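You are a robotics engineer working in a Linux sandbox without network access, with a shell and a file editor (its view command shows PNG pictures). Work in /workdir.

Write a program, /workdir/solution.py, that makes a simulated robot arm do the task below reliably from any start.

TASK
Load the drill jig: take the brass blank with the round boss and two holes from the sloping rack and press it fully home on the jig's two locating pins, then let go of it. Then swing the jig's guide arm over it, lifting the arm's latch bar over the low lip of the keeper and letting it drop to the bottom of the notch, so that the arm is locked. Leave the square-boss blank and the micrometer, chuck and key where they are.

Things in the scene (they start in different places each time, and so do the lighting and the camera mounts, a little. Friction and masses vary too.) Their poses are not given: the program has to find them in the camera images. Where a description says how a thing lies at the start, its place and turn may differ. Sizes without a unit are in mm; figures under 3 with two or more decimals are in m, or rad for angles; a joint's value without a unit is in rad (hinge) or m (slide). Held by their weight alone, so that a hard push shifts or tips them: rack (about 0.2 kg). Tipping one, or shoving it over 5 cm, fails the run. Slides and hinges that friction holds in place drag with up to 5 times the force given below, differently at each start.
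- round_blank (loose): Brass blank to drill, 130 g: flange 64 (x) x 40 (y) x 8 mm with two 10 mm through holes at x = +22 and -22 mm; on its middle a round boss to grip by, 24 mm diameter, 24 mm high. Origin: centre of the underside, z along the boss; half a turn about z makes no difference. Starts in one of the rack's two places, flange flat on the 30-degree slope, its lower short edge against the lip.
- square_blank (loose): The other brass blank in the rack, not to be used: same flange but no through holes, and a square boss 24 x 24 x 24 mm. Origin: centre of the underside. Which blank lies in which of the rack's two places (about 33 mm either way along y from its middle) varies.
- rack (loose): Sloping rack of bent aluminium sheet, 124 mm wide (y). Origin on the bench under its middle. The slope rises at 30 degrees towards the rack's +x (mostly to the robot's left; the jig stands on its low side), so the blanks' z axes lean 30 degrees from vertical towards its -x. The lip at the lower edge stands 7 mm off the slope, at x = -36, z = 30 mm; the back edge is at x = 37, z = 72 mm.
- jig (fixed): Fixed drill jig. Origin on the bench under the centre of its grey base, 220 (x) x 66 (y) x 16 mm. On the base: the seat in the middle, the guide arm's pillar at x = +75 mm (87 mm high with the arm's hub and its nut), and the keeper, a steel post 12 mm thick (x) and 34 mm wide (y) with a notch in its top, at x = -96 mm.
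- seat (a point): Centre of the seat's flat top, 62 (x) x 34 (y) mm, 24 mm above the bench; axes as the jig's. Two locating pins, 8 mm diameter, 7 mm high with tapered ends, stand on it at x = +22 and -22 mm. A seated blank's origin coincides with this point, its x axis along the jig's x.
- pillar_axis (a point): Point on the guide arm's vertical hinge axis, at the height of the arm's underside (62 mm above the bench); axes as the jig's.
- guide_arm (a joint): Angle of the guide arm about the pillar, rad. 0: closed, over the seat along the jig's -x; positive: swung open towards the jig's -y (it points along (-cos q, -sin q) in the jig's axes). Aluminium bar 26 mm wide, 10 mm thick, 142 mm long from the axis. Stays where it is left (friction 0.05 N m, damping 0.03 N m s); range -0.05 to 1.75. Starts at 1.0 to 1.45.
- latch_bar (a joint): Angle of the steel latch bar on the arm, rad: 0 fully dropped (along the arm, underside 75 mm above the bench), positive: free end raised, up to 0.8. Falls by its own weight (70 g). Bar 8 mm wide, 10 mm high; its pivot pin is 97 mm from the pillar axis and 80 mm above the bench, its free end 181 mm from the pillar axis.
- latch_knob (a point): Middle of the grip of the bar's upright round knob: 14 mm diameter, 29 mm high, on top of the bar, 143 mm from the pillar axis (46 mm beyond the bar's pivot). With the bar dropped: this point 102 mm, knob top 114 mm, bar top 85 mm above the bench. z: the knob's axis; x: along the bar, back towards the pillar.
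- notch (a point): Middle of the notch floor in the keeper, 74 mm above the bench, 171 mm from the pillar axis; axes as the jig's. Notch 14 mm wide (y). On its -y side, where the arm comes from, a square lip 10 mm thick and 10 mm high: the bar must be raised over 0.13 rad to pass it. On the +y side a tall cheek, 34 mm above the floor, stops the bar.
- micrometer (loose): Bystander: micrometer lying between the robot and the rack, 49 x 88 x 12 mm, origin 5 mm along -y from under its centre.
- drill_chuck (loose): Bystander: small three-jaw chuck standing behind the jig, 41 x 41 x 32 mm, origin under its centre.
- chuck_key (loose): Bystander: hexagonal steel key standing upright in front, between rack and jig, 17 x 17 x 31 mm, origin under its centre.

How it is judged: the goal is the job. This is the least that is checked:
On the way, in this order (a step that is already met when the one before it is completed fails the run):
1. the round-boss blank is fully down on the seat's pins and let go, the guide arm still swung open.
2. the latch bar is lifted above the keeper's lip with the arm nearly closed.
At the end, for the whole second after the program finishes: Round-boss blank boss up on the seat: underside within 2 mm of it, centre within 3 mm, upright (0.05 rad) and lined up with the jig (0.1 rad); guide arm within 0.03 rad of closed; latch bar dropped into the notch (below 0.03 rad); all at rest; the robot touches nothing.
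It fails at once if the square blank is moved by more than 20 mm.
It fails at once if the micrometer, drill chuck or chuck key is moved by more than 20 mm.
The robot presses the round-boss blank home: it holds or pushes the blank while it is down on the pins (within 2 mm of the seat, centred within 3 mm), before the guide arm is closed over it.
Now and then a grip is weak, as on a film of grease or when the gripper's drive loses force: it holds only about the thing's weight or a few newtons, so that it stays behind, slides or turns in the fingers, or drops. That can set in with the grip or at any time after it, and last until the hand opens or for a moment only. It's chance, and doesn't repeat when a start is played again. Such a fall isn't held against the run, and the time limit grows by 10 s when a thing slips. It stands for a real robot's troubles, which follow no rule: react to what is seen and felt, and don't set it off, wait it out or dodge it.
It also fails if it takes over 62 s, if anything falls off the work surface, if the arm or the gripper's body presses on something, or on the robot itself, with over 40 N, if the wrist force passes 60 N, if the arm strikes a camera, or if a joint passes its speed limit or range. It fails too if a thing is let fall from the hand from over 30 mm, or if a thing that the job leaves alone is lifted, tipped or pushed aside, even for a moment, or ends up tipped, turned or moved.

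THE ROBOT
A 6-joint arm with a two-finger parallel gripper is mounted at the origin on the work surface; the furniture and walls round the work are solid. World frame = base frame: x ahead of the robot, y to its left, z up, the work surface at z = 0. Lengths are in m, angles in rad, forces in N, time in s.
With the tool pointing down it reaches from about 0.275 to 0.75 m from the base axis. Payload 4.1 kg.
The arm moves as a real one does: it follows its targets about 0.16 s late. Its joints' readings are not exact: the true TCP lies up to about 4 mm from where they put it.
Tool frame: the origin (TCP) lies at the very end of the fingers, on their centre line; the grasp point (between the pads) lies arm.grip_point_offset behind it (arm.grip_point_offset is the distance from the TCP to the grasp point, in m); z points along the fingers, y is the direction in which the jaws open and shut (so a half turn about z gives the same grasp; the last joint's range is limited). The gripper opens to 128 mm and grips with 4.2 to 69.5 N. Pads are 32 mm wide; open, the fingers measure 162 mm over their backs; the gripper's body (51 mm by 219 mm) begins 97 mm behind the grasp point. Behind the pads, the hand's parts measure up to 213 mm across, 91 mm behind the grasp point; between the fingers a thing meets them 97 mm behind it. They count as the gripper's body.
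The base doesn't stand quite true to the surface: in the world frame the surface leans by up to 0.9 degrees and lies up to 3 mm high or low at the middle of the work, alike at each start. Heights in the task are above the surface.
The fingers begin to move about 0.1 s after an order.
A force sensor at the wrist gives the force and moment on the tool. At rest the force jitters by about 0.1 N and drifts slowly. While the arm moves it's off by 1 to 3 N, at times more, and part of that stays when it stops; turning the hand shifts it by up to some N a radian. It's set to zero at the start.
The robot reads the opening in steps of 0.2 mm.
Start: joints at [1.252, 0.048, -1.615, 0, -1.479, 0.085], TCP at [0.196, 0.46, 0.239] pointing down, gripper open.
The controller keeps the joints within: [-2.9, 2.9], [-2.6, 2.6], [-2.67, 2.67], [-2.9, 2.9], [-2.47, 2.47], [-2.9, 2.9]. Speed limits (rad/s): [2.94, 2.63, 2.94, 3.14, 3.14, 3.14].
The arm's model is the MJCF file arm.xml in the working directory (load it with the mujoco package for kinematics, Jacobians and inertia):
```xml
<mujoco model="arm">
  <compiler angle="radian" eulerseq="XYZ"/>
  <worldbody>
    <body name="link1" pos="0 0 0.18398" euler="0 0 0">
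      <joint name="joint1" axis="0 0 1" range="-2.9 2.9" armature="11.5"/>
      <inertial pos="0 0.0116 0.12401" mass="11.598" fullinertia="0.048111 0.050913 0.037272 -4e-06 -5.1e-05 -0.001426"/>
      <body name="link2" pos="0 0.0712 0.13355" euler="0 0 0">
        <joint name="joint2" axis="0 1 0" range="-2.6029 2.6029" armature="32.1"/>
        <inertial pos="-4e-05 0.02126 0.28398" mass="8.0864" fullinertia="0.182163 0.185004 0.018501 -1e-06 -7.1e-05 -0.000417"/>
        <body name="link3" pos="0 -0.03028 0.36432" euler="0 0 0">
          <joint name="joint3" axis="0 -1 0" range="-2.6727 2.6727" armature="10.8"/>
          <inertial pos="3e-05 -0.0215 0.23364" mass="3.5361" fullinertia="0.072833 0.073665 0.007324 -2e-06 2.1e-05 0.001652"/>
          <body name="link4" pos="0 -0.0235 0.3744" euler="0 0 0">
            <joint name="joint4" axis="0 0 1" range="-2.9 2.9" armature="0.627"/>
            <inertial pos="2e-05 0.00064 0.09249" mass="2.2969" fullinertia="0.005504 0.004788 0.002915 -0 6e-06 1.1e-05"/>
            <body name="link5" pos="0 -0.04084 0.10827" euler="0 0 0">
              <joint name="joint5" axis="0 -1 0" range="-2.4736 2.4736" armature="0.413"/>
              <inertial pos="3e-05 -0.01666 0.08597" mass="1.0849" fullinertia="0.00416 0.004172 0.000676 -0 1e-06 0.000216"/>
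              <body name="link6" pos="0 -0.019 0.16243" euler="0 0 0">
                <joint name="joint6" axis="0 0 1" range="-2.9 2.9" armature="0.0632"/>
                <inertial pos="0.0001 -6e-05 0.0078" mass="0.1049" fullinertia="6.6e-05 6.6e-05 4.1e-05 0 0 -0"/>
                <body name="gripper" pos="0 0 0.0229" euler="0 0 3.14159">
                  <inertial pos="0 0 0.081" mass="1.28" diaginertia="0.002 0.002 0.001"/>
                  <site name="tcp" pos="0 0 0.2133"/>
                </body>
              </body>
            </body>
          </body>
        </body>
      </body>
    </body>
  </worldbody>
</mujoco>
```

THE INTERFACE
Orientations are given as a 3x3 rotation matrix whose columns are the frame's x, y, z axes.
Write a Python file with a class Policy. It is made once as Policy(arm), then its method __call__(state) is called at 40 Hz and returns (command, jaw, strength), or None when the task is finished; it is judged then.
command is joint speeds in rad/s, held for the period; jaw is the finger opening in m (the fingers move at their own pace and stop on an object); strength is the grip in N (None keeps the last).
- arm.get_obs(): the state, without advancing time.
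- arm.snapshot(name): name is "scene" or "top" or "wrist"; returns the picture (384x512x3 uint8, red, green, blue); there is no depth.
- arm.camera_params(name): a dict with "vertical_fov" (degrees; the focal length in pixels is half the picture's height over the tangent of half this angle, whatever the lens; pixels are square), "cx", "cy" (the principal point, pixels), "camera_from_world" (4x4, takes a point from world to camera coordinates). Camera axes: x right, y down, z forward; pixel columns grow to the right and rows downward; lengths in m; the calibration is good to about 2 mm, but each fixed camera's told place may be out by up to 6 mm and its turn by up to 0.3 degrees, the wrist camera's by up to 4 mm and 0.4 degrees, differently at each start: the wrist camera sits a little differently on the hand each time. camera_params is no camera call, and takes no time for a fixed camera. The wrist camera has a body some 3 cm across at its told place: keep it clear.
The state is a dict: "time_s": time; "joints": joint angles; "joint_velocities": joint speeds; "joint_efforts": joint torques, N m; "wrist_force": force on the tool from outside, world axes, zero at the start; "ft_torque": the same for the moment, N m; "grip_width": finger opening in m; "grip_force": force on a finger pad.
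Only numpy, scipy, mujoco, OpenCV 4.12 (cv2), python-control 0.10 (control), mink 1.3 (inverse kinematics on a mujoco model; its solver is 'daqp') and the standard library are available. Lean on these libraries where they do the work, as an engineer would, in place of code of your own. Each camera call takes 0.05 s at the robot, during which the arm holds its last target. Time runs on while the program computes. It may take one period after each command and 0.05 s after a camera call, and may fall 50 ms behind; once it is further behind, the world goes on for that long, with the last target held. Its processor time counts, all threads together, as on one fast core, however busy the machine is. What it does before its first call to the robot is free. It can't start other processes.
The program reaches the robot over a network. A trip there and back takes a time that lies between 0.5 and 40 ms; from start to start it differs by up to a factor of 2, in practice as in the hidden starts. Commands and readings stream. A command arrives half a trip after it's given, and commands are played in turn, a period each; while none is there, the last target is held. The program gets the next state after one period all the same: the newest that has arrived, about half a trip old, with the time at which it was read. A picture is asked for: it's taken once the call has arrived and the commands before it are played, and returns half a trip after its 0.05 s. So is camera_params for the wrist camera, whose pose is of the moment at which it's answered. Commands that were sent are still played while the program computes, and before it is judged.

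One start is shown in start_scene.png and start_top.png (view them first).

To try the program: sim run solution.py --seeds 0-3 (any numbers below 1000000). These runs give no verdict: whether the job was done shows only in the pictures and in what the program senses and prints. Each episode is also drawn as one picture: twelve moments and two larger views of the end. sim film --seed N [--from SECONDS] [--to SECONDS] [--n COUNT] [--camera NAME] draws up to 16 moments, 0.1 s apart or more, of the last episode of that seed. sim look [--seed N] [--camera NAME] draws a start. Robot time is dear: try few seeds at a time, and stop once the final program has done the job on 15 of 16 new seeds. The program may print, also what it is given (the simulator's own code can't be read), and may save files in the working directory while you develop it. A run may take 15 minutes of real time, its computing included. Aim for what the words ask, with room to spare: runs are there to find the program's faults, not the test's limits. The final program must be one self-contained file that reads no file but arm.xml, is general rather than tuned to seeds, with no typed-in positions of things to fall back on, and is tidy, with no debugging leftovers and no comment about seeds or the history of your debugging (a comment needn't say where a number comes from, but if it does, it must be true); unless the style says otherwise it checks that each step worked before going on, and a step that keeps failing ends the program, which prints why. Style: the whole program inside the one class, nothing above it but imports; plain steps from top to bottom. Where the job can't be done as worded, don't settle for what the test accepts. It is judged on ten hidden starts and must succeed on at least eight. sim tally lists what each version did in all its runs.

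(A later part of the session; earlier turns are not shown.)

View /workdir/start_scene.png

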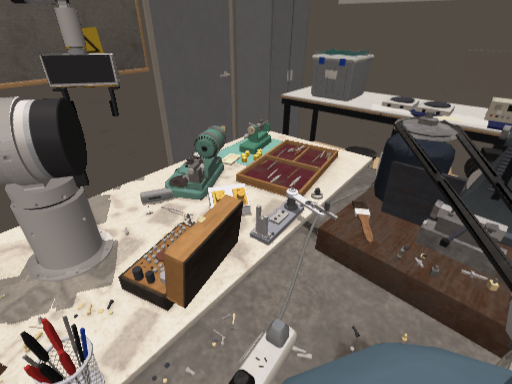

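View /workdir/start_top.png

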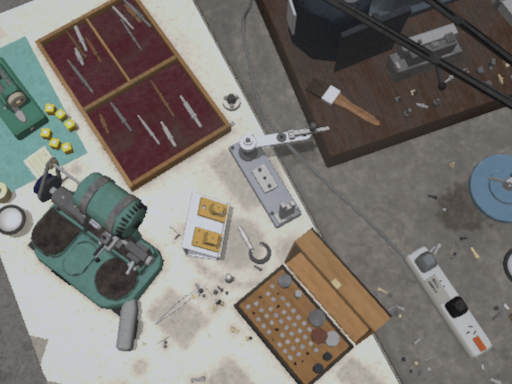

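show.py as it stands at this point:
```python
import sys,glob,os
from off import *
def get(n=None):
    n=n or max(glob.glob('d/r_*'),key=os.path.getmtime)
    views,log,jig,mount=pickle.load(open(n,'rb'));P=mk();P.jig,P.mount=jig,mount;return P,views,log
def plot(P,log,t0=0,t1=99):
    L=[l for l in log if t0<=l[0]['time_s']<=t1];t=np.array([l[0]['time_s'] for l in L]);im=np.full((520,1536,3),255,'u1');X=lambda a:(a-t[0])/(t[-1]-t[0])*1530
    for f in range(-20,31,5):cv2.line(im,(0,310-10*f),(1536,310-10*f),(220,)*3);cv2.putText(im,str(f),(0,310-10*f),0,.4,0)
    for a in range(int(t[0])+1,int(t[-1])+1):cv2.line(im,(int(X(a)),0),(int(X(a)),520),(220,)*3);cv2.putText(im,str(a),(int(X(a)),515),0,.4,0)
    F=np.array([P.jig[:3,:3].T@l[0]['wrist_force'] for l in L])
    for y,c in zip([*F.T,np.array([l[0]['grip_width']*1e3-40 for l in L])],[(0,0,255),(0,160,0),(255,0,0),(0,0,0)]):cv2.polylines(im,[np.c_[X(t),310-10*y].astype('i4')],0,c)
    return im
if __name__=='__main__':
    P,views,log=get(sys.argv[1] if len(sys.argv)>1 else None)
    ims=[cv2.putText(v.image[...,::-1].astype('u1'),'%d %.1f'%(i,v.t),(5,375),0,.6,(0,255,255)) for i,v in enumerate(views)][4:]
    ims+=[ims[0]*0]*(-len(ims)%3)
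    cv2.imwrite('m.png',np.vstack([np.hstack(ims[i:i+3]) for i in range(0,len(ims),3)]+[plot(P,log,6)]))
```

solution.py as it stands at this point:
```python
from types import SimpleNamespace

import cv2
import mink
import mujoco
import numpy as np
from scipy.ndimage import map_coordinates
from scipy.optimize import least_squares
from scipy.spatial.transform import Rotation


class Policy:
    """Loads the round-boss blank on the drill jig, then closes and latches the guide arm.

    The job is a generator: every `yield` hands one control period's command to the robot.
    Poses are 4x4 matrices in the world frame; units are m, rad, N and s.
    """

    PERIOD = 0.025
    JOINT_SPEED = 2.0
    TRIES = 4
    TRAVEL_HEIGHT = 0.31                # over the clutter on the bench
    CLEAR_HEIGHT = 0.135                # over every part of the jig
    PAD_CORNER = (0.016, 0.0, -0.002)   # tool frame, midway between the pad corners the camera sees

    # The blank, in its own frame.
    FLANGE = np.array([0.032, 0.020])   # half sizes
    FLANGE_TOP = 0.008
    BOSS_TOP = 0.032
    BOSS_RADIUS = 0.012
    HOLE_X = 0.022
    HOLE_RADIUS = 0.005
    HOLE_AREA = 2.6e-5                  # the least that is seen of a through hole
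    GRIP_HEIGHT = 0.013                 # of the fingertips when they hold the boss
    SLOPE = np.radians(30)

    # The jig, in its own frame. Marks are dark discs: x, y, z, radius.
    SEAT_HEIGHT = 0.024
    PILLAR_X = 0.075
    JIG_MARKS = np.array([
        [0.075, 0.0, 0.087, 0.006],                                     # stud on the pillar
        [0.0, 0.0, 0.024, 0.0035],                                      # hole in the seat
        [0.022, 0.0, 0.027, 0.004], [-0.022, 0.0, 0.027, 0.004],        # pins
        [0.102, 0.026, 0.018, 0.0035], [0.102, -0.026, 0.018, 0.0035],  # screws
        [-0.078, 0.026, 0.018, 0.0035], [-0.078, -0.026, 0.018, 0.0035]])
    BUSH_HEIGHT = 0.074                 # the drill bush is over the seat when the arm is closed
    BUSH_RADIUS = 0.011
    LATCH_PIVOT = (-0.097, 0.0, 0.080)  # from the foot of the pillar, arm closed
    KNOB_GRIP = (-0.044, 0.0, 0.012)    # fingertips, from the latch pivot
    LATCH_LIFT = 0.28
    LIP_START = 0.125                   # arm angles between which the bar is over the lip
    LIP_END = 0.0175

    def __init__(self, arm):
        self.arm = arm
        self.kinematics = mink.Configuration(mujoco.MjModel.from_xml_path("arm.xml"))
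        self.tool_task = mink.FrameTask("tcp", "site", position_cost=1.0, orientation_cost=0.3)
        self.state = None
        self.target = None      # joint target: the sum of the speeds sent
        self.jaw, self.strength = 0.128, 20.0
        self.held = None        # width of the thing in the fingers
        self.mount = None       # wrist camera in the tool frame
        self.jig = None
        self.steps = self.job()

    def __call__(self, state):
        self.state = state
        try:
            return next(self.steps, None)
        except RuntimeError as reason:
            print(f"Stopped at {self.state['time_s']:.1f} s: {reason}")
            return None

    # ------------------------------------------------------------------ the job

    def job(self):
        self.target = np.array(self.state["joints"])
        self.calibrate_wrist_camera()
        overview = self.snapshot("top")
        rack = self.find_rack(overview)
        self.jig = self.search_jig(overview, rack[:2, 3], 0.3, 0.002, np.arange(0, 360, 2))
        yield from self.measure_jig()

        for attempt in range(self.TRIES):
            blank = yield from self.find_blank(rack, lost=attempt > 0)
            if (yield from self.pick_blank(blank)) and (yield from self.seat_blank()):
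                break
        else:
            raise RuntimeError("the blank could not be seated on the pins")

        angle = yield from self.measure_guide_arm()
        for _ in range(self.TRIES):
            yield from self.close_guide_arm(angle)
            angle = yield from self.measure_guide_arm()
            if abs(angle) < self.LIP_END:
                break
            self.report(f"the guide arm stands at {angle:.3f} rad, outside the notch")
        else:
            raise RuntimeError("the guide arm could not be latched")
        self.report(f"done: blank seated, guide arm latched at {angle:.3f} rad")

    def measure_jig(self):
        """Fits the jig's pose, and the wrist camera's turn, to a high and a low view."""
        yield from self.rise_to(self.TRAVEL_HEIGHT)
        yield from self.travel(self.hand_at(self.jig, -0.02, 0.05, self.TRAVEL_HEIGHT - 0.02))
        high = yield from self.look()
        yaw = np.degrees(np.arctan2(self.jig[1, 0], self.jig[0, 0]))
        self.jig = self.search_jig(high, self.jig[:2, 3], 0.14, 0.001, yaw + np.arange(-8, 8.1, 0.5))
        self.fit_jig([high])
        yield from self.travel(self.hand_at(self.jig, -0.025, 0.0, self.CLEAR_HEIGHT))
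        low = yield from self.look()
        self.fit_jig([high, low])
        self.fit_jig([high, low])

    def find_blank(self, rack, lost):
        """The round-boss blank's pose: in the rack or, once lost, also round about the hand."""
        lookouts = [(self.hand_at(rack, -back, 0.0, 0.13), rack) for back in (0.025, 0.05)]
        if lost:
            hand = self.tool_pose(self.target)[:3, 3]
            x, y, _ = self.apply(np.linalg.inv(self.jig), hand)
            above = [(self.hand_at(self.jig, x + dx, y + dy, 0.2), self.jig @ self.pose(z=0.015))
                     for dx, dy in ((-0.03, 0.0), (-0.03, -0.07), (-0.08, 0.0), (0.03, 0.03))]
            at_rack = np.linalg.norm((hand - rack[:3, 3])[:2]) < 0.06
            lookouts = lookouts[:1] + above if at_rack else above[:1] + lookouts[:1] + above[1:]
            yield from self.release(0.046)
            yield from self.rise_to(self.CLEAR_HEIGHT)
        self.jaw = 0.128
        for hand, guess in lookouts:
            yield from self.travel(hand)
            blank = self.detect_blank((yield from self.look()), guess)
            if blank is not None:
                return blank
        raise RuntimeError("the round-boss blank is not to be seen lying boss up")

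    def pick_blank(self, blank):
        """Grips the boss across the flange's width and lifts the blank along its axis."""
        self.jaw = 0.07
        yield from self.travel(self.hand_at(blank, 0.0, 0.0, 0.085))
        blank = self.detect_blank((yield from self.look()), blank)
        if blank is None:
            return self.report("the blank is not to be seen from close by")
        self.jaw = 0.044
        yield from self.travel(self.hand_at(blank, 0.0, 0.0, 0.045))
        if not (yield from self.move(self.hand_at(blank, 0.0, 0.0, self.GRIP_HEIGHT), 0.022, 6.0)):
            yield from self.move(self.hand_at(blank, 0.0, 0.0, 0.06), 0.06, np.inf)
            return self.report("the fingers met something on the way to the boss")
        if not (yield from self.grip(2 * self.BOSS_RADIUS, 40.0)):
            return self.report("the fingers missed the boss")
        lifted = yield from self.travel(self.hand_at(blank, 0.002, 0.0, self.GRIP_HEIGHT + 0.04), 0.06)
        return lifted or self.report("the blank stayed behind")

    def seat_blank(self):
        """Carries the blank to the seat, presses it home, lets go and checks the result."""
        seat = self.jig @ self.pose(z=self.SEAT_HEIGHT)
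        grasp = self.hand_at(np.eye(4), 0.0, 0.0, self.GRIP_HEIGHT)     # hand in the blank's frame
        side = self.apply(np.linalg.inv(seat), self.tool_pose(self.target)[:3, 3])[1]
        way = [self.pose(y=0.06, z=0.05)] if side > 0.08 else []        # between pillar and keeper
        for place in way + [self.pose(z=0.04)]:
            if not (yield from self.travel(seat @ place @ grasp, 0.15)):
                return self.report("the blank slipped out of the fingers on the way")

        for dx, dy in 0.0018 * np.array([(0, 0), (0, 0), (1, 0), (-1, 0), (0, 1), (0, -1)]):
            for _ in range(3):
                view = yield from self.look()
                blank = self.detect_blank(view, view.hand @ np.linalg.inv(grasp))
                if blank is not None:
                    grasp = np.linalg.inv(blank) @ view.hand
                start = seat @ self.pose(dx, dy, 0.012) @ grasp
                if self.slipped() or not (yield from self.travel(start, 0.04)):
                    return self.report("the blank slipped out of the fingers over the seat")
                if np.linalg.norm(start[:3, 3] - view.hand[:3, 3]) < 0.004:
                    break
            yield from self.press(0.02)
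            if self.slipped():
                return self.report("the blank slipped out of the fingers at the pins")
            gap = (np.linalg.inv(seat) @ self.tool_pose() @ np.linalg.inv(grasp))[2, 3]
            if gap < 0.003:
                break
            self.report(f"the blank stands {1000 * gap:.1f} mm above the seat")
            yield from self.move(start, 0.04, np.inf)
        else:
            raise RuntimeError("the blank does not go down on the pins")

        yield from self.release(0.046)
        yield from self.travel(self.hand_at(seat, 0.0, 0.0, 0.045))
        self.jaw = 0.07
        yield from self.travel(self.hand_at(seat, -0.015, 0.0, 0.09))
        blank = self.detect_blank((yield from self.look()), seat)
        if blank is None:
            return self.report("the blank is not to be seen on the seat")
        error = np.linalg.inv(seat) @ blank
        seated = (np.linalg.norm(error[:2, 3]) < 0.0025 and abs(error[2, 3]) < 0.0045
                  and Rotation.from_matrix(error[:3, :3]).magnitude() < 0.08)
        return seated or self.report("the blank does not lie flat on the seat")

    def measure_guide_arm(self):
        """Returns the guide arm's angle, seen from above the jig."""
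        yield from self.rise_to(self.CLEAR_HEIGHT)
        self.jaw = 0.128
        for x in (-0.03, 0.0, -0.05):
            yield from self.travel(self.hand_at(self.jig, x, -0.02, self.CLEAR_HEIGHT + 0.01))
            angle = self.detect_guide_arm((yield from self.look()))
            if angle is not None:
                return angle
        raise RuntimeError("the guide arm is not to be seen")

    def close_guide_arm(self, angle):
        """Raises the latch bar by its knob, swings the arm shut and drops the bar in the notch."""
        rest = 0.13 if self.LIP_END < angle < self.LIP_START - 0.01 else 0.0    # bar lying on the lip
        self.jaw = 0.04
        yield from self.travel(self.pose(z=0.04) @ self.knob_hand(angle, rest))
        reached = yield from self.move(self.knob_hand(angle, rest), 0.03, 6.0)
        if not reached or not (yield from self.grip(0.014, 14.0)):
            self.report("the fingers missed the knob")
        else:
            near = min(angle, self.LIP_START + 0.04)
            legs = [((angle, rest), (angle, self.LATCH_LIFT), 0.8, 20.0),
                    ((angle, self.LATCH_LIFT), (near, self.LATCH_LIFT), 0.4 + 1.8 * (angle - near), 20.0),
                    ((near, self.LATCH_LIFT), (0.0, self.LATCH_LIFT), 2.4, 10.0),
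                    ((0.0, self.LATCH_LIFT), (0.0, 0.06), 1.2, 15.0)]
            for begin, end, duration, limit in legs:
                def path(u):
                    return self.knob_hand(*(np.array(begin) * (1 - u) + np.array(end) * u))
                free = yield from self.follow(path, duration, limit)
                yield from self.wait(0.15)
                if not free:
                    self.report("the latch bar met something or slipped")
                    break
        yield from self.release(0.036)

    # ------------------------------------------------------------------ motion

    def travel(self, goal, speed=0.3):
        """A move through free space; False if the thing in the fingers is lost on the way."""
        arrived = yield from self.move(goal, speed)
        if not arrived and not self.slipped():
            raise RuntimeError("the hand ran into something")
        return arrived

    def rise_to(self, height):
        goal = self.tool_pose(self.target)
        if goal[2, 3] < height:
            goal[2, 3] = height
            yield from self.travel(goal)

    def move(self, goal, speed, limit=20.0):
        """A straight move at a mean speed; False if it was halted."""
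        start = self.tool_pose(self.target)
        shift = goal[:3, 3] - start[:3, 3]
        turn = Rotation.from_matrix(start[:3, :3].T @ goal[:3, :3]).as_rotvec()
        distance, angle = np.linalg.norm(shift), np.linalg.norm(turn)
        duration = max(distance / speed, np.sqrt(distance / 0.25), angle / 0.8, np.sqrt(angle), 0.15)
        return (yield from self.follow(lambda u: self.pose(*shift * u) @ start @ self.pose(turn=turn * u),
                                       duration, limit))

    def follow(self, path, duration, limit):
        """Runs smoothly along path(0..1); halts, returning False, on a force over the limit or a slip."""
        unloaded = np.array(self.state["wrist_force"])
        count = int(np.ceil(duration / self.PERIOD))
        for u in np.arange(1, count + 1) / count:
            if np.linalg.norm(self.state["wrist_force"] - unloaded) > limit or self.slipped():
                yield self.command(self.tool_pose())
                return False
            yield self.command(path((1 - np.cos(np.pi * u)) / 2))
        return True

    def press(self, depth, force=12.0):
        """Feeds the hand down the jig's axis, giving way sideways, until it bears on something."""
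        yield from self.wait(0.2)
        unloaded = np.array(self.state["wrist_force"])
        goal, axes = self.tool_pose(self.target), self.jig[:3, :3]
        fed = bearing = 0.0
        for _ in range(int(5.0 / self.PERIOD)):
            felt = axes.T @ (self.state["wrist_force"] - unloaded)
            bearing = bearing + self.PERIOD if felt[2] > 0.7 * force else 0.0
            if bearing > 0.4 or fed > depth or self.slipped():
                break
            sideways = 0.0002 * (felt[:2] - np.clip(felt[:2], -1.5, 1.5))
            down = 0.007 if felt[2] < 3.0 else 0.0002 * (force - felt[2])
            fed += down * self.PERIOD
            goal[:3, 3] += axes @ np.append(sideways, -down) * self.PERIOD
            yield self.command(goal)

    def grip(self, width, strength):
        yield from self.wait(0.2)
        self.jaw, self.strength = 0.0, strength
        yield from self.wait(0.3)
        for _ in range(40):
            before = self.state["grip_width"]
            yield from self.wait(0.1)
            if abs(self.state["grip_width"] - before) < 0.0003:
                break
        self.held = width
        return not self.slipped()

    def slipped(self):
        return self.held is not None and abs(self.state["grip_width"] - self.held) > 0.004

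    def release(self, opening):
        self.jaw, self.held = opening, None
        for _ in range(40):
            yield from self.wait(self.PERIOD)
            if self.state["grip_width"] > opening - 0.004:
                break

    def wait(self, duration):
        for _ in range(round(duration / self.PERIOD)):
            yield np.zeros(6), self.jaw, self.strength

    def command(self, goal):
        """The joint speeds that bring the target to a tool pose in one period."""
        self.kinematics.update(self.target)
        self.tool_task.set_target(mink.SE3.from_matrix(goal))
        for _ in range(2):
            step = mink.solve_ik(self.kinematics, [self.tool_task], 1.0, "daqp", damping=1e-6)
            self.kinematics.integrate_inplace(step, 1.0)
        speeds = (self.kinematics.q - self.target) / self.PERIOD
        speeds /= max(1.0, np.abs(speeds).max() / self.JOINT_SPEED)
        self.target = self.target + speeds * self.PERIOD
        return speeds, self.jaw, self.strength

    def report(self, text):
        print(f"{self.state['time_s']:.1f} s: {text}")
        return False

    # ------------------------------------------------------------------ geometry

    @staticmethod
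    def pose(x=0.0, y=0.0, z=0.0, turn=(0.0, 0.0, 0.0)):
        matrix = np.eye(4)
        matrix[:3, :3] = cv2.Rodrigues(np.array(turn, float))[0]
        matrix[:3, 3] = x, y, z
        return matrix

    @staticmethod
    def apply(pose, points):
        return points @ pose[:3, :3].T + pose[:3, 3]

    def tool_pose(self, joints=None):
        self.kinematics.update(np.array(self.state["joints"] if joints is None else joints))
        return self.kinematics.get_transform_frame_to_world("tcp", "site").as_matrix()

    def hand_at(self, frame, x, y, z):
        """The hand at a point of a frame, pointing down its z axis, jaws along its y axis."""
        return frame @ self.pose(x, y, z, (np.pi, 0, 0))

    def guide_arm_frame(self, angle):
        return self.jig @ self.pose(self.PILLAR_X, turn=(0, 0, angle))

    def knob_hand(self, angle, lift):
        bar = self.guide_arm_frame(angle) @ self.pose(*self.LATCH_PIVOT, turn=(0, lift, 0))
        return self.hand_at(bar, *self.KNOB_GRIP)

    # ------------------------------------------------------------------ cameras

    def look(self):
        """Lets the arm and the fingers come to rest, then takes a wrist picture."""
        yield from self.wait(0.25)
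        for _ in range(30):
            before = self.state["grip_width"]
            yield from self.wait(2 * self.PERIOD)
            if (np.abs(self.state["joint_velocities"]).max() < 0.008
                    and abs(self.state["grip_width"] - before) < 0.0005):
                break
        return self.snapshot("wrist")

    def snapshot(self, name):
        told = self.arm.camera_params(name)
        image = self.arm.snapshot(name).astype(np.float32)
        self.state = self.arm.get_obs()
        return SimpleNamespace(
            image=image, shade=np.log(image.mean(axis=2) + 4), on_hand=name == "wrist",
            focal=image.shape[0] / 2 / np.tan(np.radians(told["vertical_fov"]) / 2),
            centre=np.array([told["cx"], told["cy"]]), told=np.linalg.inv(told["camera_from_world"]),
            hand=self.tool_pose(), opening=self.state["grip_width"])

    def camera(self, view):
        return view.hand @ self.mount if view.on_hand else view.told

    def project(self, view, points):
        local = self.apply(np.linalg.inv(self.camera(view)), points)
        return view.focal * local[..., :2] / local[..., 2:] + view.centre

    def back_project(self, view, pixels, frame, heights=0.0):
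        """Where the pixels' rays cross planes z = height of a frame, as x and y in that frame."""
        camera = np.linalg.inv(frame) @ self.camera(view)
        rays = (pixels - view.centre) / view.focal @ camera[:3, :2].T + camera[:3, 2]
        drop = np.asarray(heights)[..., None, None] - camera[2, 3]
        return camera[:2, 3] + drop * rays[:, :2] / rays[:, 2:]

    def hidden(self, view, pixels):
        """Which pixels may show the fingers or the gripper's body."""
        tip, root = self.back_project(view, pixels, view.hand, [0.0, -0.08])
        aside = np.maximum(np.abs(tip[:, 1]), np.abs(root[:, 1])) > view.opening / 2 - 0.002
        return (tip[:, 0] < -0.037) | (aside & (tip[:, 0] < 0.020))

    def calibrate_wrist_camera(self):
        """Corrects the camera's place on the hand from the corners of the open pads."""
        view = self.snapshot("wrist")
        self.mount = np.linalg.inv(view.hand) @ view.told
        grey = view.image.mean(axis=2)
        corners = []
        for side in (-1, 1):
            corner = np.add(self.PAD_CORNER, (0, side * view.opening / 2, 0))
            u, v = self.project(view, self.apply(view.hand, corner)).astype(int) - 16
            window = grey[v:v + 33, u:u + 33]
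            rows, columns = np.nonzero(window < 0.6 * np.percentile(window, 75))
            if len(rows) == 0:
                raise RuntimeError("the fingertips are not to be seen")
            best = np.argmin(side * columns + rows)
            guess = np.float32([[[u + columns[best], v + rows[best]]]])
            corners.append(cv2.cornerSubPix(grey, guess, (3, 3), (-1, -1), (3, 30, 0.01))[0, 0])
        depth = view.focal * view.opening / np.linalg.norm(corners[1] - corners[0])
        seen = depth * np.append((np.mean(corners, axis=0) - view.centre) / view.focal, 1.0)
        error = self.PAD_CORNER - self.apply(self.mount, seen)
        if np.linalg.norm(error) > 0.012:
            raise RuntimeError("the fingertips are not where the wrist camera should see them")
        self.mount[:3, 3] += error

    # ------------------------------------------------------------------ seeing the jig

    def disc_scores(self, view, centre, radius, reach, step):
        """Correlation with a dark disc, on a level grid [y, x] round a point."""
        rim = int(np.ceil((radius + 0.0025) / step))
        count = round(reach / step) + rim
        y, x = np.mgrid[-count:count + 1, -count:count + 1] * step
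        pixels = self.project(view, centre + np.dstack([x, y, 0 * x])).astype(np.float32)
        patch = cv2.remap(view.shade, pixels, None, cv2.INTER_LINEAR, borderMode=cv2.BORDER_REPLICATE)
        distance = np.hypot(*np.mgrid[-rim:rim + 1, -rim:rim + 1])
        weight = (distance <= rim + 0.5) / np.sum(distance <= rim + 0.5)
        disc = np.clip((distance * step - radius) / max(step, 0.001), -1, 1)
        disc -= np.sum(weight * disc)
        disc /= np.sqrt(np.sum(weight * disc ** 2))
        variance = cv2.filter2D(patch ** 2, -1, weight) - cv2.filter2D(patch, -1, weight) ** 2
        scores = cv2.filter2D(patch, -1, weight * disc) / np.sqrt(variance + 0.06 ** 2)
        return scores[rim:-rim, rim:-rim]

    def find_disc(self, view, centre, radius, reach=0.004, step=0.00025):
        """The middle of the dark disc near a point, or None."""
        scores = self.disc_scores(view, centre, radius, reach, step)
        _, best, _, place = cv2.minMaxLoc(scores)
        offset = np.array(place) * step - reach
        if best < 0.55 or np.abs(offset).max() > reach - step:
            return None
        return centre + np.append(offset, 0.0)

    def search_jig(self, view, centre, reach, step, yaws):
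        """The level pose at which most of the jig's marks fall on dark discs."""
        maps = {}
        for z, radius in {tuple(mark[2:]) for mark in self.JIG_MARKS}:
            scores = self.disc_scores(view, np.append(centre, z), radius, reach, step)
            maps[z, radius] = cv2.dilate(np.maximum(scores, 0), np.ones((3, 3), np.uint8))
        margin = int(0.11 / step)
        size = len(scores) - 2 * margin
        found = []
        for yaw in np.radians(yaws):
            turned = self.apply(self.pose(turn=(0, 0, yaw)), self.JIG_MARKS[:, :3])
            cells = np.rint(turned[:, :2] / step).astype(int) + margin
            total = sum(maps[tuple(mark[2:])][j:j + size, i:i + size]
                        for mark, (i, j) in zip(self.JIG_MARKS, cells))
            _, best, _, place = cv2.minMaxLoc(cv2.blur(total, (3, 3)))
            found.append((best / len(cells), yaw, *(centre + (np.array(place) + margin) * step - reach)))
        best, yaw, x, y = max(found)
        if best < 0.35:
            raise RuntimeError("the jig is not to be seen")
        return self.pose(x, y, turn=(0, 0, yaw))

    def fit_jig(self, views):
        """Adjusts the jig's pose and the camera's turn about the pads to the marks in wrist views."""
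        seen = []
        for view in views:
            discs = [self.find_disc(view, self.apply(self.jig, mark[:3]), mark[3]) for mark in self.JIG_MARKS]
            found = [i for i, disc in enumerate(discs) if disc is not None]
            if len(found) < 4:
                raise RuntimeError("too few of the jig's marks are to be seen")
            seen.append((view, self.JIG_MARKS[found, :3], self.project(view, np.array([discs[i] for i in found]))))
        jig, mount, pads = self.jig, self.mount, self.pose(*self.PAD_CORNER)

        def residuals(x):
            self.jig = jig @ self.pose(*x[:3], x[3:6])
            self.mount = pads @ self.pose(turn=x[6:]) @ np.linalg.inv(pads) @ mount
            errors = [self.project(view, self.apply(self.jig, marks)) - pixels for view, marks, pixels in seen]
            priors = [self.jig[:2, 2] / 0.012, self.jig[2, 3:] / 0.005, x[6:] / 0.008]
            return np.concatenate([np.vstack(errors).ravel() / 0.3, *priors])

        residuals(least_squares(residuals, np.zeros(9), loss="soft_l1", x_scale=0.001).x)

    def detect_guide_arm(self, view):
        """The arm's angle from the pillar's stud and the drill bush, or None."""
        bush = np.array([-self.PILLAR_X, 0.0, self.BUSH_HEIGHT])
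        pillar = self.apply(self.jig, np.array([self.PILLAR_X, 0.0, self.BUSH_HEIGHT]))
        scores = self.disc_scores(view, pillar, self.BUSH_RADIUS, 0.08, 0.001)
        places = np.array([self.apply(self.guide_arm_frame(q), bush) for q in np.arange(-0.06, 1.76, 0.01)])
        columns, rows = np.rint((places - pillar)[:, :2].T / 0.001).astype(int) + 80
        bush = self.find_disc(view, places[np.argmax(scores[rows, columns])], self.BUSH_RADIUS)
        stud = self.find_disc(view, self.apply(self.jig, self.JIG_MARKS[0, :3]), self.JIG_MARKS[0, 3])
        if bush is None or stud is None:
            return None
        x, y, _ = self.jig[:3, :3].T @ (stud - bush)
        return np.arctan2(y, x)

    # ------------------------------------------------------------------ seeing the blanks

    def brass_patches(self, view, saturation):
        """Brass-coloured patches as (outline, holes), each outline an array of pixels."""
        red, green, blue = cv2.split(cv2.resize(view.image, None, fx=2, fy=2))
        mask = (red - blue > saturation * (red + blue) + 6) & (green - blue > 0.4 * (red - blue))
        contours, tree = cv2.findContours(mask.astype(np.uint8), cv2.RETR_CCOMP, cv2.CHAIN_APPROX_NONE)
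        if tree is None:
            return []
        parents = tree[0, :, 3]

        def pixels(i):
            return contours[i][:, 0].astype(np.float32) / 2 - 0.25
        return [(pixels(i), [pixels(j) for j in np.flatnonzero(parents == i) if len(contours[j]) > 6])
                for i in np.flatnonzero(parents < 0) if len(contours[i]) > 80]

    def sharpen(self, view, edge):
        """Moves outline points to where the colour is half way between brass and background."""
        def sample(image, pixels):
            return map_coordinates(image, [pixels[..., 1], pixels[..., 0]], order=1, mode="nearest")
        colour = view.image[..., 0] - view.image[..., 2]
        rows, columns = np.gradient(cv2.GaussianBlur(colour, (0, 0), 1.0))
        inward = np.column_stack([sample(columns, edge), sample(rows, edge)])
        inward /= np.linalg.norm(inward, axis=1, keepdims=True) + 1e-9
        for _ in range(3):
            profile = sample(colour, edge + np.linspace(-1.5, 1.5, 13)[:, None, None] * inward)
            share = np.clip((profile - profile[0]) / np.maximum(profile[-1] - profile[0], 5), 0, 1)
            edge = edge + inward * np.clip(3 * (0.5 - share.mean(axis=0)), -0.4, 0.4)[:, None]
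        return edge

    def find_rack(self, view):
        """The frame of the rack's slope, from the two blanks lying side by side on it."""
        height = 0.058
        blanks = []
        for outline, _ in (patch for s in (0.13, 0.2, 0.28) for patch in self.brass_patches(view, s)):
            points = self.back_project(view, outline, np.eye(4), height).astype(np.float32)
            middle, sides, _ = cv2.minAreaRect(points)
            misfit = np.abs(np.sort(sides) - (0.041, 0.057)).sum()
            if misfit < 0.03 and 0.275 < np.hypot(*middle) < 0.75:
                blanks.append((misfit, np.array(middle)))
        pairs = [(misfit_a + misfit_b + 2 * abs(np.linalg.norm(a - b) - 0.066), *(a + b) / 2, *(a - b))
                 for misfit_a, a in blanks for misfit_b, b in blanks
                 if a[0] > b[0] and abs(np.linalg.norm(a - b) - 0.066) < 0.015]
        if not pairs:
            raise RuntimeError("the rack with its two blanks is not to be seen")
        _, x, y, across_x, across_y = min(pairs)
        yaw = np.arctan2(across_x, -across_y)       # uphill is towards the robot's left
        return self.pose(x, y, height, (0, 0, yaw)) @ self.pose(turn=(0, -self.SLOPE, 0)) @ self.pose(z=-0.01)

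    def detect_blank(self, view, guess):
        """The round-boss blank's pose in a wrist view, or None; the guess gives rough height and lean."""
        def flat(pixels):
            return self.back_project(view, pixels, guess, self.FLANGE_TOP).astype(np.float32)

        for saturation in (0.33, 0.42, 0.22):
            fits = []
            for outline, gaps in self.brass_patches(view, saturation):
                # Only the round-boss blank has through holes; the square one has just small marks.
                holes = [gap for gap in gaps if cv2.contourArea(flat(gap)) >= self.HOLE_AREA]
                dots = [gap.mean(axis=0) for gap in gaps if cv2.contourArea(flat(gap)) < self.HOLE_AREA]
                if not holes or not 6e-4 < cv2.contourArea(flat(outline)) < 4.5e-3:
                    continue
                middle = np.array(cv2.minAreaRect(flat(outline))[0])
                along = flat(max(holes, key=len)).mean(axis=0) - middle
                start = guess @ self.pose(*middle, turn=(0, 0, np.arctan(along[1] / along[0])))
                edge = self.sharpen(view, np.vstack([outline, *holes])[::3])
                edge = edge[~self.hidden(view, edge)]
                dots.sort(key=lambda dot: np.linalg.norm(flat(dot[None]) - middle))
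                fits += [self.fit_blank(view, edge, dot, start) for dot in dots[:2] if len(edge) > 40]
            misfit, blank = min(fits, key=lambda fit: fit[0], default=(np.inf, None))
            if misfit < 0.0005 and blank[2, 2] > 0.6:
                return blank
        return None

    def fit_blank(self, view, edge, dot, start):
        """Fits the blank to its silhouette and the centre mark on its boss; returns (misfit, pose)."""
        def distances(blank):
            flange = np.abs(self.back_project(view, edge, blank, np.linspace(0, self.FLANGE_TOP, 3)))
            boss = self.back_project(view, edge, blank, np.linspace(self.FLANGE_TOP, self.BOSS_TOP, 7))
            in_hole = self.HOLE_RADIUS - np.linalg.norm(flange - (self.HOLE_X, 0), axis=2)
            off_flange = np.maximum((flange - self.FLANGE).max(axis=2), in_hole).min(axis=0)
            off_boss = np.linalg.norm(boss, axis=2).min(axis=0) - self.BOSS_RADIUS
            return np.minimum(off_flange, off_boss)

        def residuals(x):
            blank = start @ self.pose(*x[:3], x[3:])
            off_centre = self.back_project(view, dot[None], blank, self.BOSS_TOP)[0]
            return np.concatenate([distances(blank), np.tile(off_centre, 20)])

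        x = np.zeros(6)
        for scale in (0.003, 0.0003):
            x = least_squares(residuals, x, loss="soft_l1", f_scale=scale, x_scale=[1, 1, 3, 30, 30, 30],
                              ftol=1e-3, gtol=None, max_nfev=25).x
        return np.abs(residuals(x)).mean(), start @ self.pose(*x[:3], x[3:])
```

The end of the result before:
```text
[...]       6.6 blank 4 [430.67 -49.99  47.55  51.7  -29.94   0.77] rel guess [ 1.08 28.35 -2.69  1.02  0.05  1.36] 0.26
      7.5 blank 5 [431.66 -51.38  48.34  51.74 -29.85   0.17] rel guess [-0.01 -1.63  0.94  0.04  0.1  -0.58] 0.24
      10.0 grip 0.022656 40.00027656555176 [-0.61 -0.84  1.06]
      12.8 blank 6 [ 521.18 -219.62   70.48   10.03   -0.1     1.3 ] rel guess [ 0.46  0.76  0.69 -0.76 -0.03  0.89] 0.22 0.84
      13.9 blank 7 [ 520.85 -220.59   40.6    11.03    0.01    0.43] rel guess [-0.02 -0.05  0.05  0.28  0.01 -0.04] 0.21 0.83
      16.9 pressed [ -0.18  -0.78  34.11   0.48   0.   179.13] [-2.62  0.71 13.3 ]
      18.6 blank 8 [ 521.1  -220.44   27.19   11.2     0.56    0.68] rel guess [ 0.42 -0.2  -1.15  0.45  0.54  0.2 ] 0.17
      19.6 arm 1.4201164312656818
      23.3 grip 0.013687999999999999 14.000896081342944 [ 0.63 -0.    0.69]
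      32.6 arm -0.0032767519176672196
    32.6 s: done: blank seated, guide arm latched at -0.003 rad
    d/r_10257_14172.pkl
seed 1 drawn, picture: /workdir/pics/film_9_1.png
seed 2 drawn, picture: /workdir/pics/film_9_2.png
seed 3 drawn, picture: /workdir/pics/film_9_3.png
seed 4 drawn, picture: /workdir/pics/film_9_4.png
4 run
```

```bash
cd /workdir; cat > t.py <<'E'
from show import *
fs=sorted(glob.glob('d/r_*'),key=os.path.getmtime)[-4:]
I=[];G=[]
for f in fs:
    P,v,log=get(f);G.append(cv2.resize(plot(P,log,6),(1536,300),interpolation=3));print(f)
    I.append(cv2.resize(v[10].image[20:330,130:322,::-1].astype('u1'),None,fx=2,fy=2,interpolation=2))
cv2.imwrite('m.png',np.vstack([np.hstack(I)]+G))
# mark residuals
from scipy.optimize import least_squares
D=[]
for f in sorted(glob.glob('d/r_*')):
    P,v,log=get(f)
    for i in (2,3,8,9):
        r=[];
        for m in P.JIG_MARKS:
            c=P.apply(P.jig,m[:3]);d=P.find_disc(v[i],c,m[3]);r+=[np.nan]*2 if d is None else list((P.jig[:3,:3].T@(d-c))[:2]*1e3)
        D.append(r)
D=np.array(D).reshape(-1,4,16);print(np.nanmean(D,0));print(np.nanstd(D,0));print(np.isnan(D).sum(0))
E
python t.py 2>/dev/null
```

View /workdir/m.png

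```text
d/r_10199_14171.pkl
d/r_10257_14172.pkl
d/r_10039_14174.pkl
d/r_8676_14175.pkl
[[-0.1   0.03 -0.08 -0.08  0.01  0.05  0.32  0.06  0.02 -0.11 -0.07 -0.13 -0.18  0.05 -0.03  0.01]
 [-0.02 -0.1  -0.01  0.21  0.1   0.02 -0.02 -0.05  0.01 -0.   -0.06  0.12 -0.11 -0.07  0.05 -0.01]
 [ 0.13 -0.13   nan   nan -0.06  0.06 -0.85 -0.07  0.05 -0.06  0.14 -0.08 -0.14 -0.18  0.05 -0.21]
 [-0.43  0.32   nan   nan -0.35  0.65 -0.64  0.44 -0.13  1.15 -0.46  0.44 -0.2   0.22 -0.18  0.27]]
[[0.12 0.04 0.12 0.19 0.26 0.12 0.37 0.13 0.08 0.21 0.19 0.13 0.1  0.17 0.16 0.25]
 [0.02 0.12 0.12 0.17 0.13 0.1  0.25 0.14 0.05 0.22 0.11 0.13 0.19 0.15 0.27 0.11]
 [0.12 0.34  nan  nan 0.49 0.45 0.39 0.36 0.07 0.3  0.13 0.09 0.19 0.1  0.22 0.17]
 [0.16 0.46  nan  nan 0.47 0.56 0.64 0.23 0.54 0.46 0.19 0.17 0.56 0.13 0.56 0.09]]
[[0 0 0 0 0 0 0 0 0 0 0 0 0 0 0 0]
 [0 0 0 0 0 0 0 0 0 0 0 0 0 0 0 0]
 [0 0 5 5 0 0 0 0 0 0 0 0 0 0 0 0]
 [0 0 5 5 0 0 0 0 1 1 1 1 0 0 0 0]]
```

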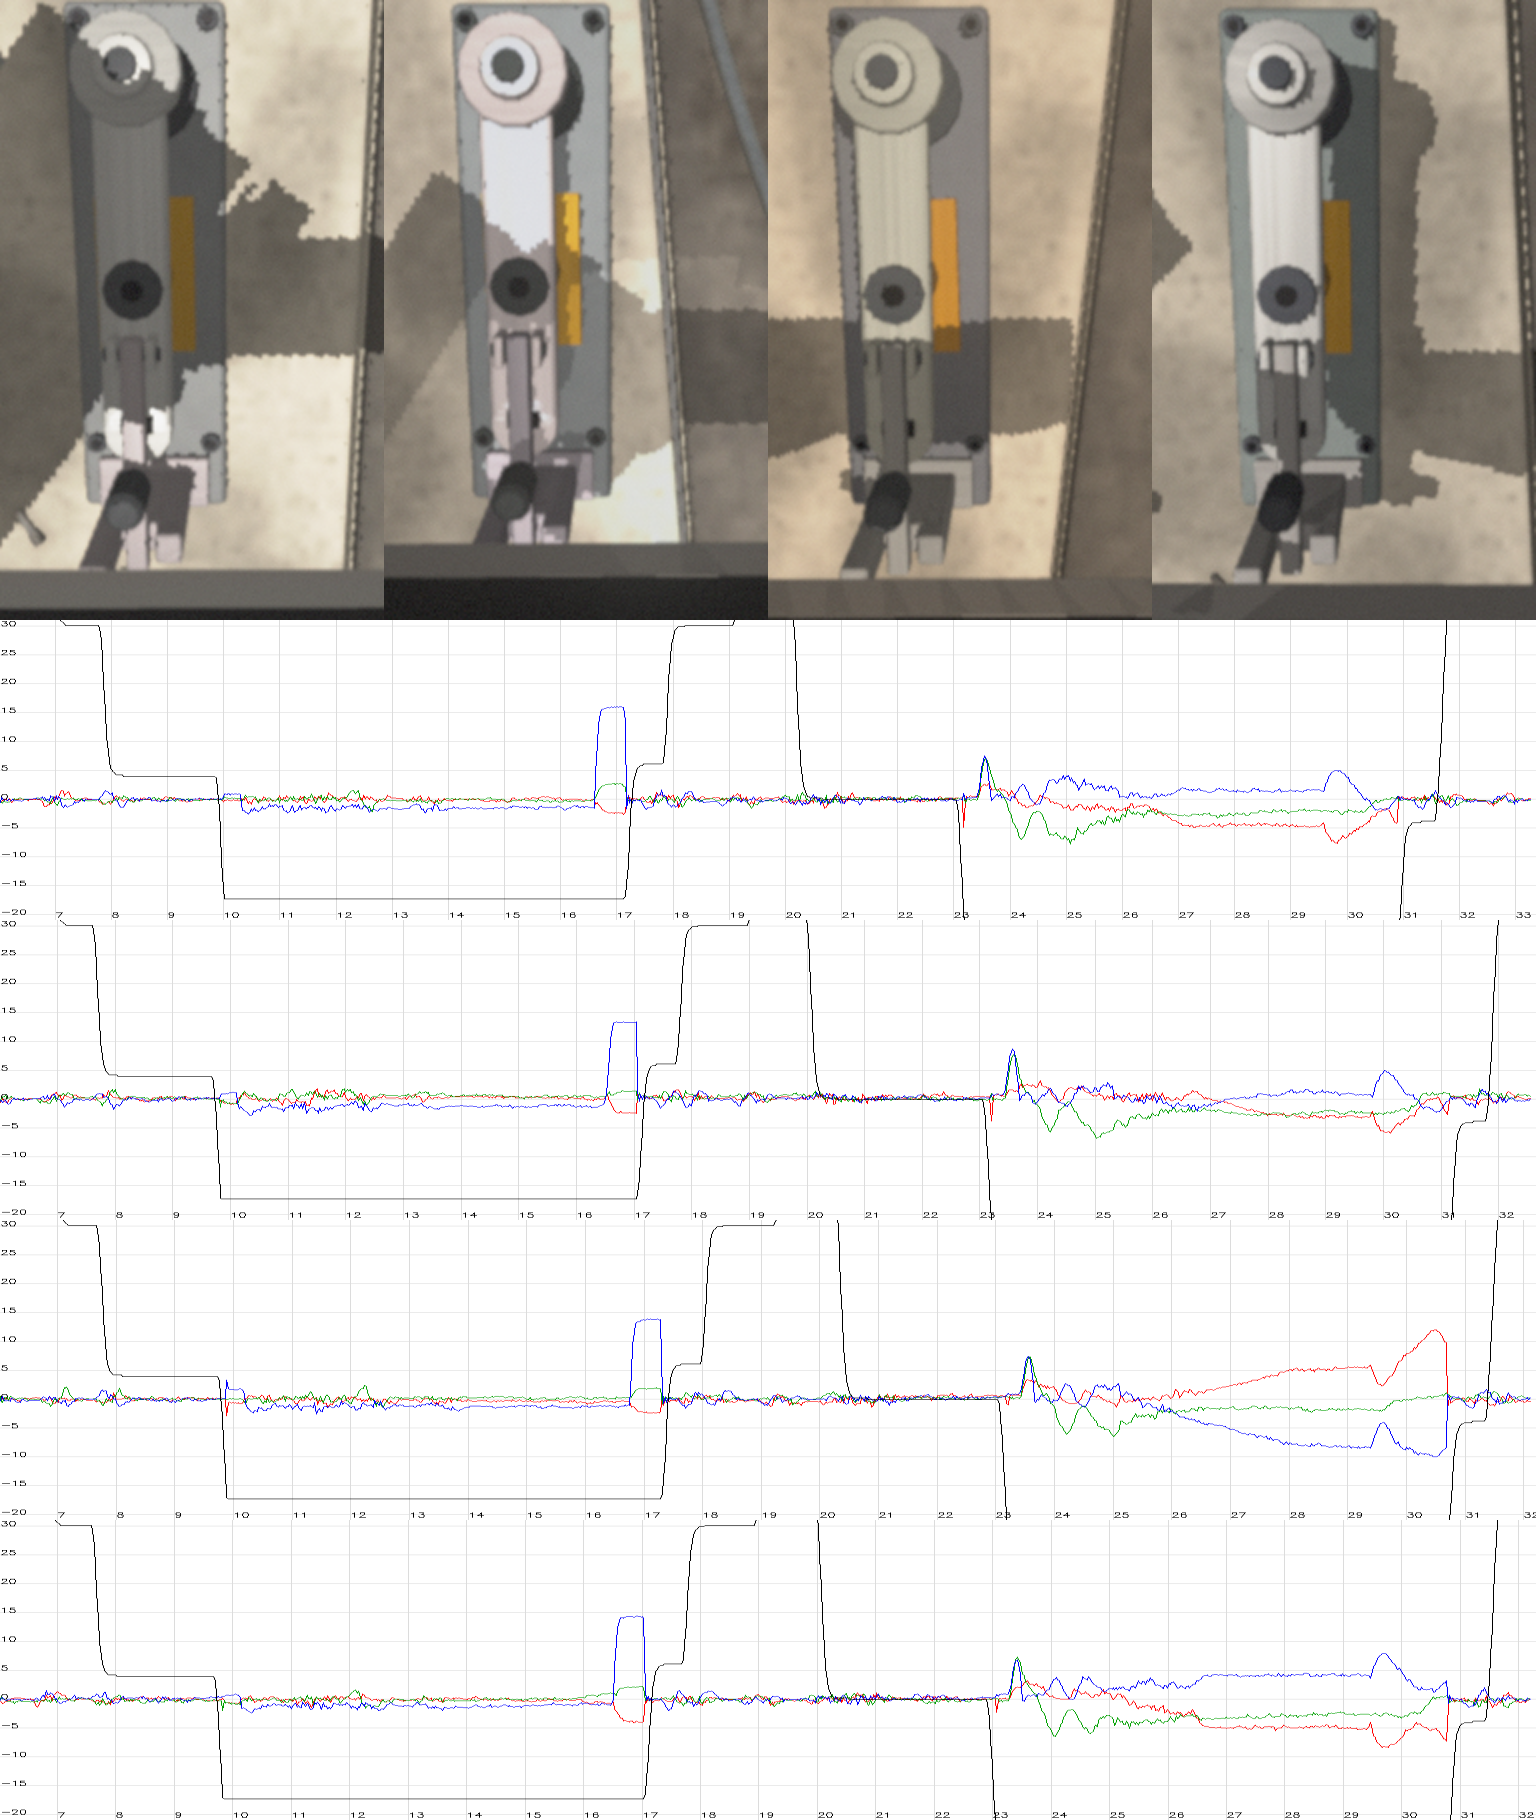

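```bash
cd /workdir; python - <<'E'
s=open('solution.py').read()
def rep(a,b):
    global s
    assert s.count(a)==1,a
    s=s.replace(a,b)
def between(a,b,new):
    global s
    i=s.index(a);j=s.index(b);s=s[:i]+new+s[j:]
rep("if abs(angle) < self.LIP_END:","if -0.03 < angle < self.LIP_END:")
between("        for x in (-0.03, 0.0","            angle = self.detect_guide_arm",'''        for x, y in ((-0.025, 0.0), (0.0, -0.025), (-0.05, -0.04), (-0.03, 0.03)):
            yield from self.travel(self.hand_at(self.jig, x, y, self.CLEAR_HEIGHT))
''')
between("    def close_guide_arm","    # ------------------------------------------------------------------ motion",'''    def close_guide_arm(self, angle):
        """Takes the latch bar by its knob, locks the arm with it and lets go."""
        lift = 0.13 if self.LIP_END < angle < self.LIP_START - 0.01 else 0.0    # bar lying on the lip
        self.jaw = 0.04
        yield from self.travel(self.pose(z=0.04) @ self.knob_hand(angle, lift))
        if not (yield from self.move(self.knob_hand(angle, lift), 0.03, 6.0)):
            self.report("the fingers met something on the way to the knob")
        elif not (yield from self.grip(self.KNOB_WIDTH, 14.0)):
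            self.report("the fingers missed the knob")
        elif not (yield from self.lead_knob(angle, lift)):
            self.report("the latch bar met something or slipped")
        yield from self.release(0.036)

    def lead_knob(self, angle, lift):
        """Raises the bar, swings the arm shut, slowly over the lip, and lowers the bar into the notch."""
        near = min(angle, self.LIP_START + 0.04)
        stops = np.array([(angle, lift), (angle, self.LATCH_LIFT), (near, self.LATCH_LIFT),
                          (0.0, self.LATCH_LIFT), (0.0, 0.06)])
        durations = (1.1, 0.3 + 2.0 * (angle - near), 2.4, 1.2)
        limits = (20.0, 20.0, 8.0, 12.0)
        unloaded = np.array(self.state["wrist_force"])
        give = np.zeros(3)

        def path(u):
            # The hand gives way along the line to the latch pivot, so as not to strain the hinges.
            hand = self.knob_hand(*(begin + u * (end - begin)))
            felt = hand[:3, :3].T @ (self.state["wrist_force"] - unloaded)
            give[:] += 0.0002 * self.PERIOD * (felt @ self.KNOB_TO_PIVOT) * self.KNOB_TO_PIVOT
            return hand @ self.pose(*give)

        for begin, end, duration, limit in zip(stops, stops[1:], durations, limits):
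            if not (yield from self.follow(path, duration, limit)):
                return False
            yield from self.wait(0.15)
        return True

''')
rep("    LATCH_LIFT = 0.28\n","    KNOB_TO_PIVOT = np.array([0.88, 0.0, 0.47])     # direction in the tool frame\n    KNOB_WIDTH = 0.014\n    LATCH_LIFT = 0.28\n")
rep('''"""The arm's angle from the pillar's stud and the drill bush, or None."""''','''"""The arm's angle from the place of its drill bush, or None."""''')
between("        stud = self.find_disc","        return np.arctan2(y, x)",'''        if bush is None:
            return None
        x, y, _ = self.jig[:3, :3].T @ (pillar - bush)
''')
open('solution.py','w').write(s)
E
cat > t.py <<'E'
from show import *
for f in sorted(glob.glob('d/r_*')):
    P,v,log=get(f);o=[]
    for i in (2,3,6,7,8,9,10):
        a=P.detect_guide_arm(v[i])
        if a is None:o.append('None');continue
        c=P.apply(P.guide_arm_frame(a),np.array([-.075,0,.074]))
        o.append('%.3f/%.2f'%(a,P.disc_scores(v[i],c,.011,.003,.00025).max()))
    print(*o)
E
python t.py
cat >> dbg.sh <<'E'
if [ -n "$1" ]; then cat >> dbg.py <<F
FAULTS=$1
F
cat >> dbg.py <<'F'
Logged=Policy
class Policy(Logged):
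    n=0;t0=None
    def grip(s,*a):
        r=yield from super().grip(*a); s.n+=1; s.t0=s.state['time_s']; s.w=a[0]; s.first=s.__dict__.setdefault('seen',set()); s.fresh=a[0] not in s.first; s.first.add(a[0]); return r
    def __call__(s,st):
        r=super().__call__(st)
        if r is not None and s.t0 is not None and s.fresh:
            a,b=FAULTS[0] if s.w>.02 else FAULTS[1]
            if a<=st['time_s']-s.t0<a+b: r=(r[0],s.w+.002,r[2])
        return r
F
fi
E
sh dbg.sh "[(0,.9),(2,.5)]"; sim run dbg.py --seeds 5;  sh dbg.sh "[(1.6,.4),(4.9,.5)]"; sim run dbg.py --seeds 6-7
```

```text
1.180/0.84 1.183/0.85 1.193/0.84 1.197/0.83 1.187/0.85 1.177/0.86 -0.003/0.84
1.243/0.85 1.243/0.86 1.249/0.76 1.253/0.77 1.246/0.78 1.239/0.87 0.002/0.83
1.290/0.89 1.293/0.92 1.300/0.89 1.303/0.87 1.293/0.92 1.290/0.93 0.002/0.91
1.417/0.86 1.420/0.87 1.427/0.88 1.427/0.87 1.420/0.87 1.413/0.88 -0.001/0.92
1.306/0.85 1.309/0.85 1.313/0.85 1.316/0.80 1.309/0.86 1.309/0.87 -0.007/0.85
seed 5: ran (40.88 s, 0.47 s of it while the program computed)
  peaks (forces smoothed over 0.04 s; joint_speed as a share of its limit): {'wrist_N': 16.44, 'joint_speed': 0.56}
  printed:
      4.8 jig [ 502.17 -181.59    3.82   12.89   -0.14    0.67] mount [  66.34   16.34 -194.59   89.96   -0.18  -12.7 ]
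      4.8 jig [ 502.14 -181.54    3.78   12.86   -0.12    0.63] mount [  66.33   16.42 -194.59   89.95   -0.21  -12.69]
      6.7 blank 4 [523.37 -64.98  46.68  66.21 -30.34   0.52] rel guess [ -0.32 -34.53  -2.89   0.44  -0.34   0.78] 0.16
      7.8 blank 5 [522.97 -65.75  46.67  66.28 -30.13   0.59] rel guess [-0.75  0.06  0.43  0.06  0.21  0.11] 0.17
      10.2 grip 0.022656 39.99630868434906 [-0.04 -0.49  1.03]
    11.4 s: the blank slipped out of the fingers on the way
      13.2 blank 6 [521.96 -64.34  46.66  66.31 -30.27   0.45] rel guess [ -0.33 -32.98  -2.91   0.53  -0.27   0.76] 0.17
      14.3 blank 7 [521.71 -65.19  46.65  66.33 -30.02   0.56] rel guess [-0.76 -0.11  0.44  0.02  0.25  0.12] 0.18
      16.8 grip 0.022656 39.99633014202118 [-0.09 -0.7   1.07]
      19.8 blank 8 [ 502.85 -181.55   70.93   12.53   -0.22    1.11] rel guess [ 0.51  0.46  1.76 -0.38 -0.    0.56] 0.18 0.82
      21.0 blank 9 [ 502.44 -182.13   40.16   13.14   -0.15    0.41] rel guess [ 0.08 -0.12  0.17  0.27 -0.01 -0.21] 0.16 0.81
      23.9 pressed [ -0.38  -0.56  33.47   0.1   -0.01 179.63] [-2.78 -0.28 16.24]
      25.6 blank 10 [ 502.42 -182.02   27.42   12.9     0.32    0.72] rel guess [ 0.22 -0.27 -0.36  0.03  0.44  0.09] 0.13
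      26.7 arm 1.222897880477018
      30.2 grip 0.013687999999999999 13.992397293582144 [ 0.16 -0.43  0.57]
      39.5 arm 0.0007445984594340271
    39.5 s: done: blank seated, guide arm latched at 0.001 rad
    d/r_7709_14255.pkl
seed 5 drawn, picture: /workdir/pics/film_10_5.png
1 run
seed 6: ran (29.79 s, 0.41 s of it while the program computed)
  peaks (forces smoothed over 0.04 s; joint_speed as a share of its limit): {'wrist_N': 28.24, 'joint_speed': 0.5}
  printed:
      4.8 jig [ 495.51 -208.03    4.5    13.99    0.28    0.6 ] mount [  69.84   16.13 -191.77   90.01   -0.12  -12.55]
      4.8 jig [ 495.51 -208.      4.5    13.96    0.3     0.62] mount [  69.8    16.23 -191.77   90.06   -0.13  -12.55]
      6.8 blank 4 [575.69 -62.86  48.54  72.92 -30.39   0.62] rel guess [ -1.03 -29.51  -0.33   0.18  -0.39   0.73] 0.19
      7.8 blank 5 [575.6  -63.73  48.16  72.95 -30.07   0.57] rel guess [-0.93 -0.17  0.11  0.02  0.32 -0.04] 0.21
      10.3 grip 0.022656 39.9914288520813 [-0.62  0.09  1.44]
    12.5 s: the blank slipped out of the fingers on the way
      14.4 blank 6 [ 496.44 -134.      1.58   26.22   -0.04    1.09] rel guess [ 18.76  71.56 -18.59  12.26  -0.2    0.42] 0.21
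      15.6 blank 7 [ 496.27 -134.67    1.68   26.38    0.47    0.67] rel guess [-0.45 -0.53  0.11  0.15  0.51 -0.42] 0.24
    18.0 s: the fingers met something on the way to the boss
      19.6 blank 8 [ 496.48 -134.32    1.22   26.29    0.11    0.65] rel guess [ 18.73  71.23 -18.95  12.33  -0.06  -0.02] 0.22
      20.8 blank 9 [ 496.32 -134.74    1.98   26.39    0.46    0.63] rel guess [-0.33 -0.3   0.77  0.09  0.35 -0.02] 0.27
    23.2 s: the fingers met something on the way to the boss
      24.8 blank 10 [ 496.48 -134.31    1.11   26.3     0.08    0.72] rel guess [ 18.74  71.24 -19.05  12.34  -0.08   0.06] 0.22
      26.1 blank 11 [ 496.31 -134.75    2.04   26.42    0.61    0.6 ] rel guess [-0.35 -0.31  0.93  0.11  0.53 -0.12] 0.27
    28.4 s: the fingers met something on the way to the boss
    Stopped at 28.4 s: the blank could not be seated on the pins
    d/r_8487_14278.pkl
seed 7: ran (30.19 s, 1.12 s of it while the program computed)
  peaks (forces smoothed over 0.04 s; joint_speed as a share of its limit): {'wrist_N': 2.51, 'joint_speed': 0.51}
  printed:
      4.8 jig [ 510.18 -195.15    3.64   12.44    0.16    0.81] mount [  69.45   18.86 -192.1    90.     -0.35  -12.58]
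      4.8 jig [ 510.11 -194.98    3.36   12.39    0.17    0.85] mount [  69.46   19.1  -192.07   90.05   -0.41  -12.59]
      7.2 blank 4 [480.36 -75.99  46.52  91.48 -30.11   0.67] rel guess [-4.4  37.46 -0.72  0.56 -0.11  0.99] 0.23 1.83 1.83
      8.3 blank 5 [481.68 -76.17  47.63  91.44 -30.03   0.25] rel guess [ 0.37 -1.3   1.08 -0.03  0.08 -0.44] 0.18
      10.8 grip 0.022656 39.999369978904724 [-0.74 -0.96  2.29]
    13.0 s: the blank slipped out of the fingers on the way
      14.8 blank 6 [549.51 -73.68  40.97 -89.06  31.06  -0.44] rel guess [  64.4   110.57   21.18 -101.25   30.27   -0.06] 0.42 2.23
      17.6 blank 7 None rel guess None 0.36 1.67 1.63 0.28 1.8
    17.6 s: the blank is not to be seen from close by
      22.5 blank 8 None rel guess None
      24.7 blank 9 None rel guess None 1.1 0.81
      25.9 blank 10 None rel guess None 1.13 1.96
      27.5 blank 11 None rel guess None 0.7 1.07
      28.8 blank 12 None rel guess None 1.04 1.08
    Stopped at 28.8 s: the round-boss blank is not to be seen lying boss up
    d/r_10170_14280.pkl
seed 6 drawn, picture: /workdir/pics/film_12_6.png
seed 7 drawn, picture: /workdir/pics/film_12_7.png
2 run
```

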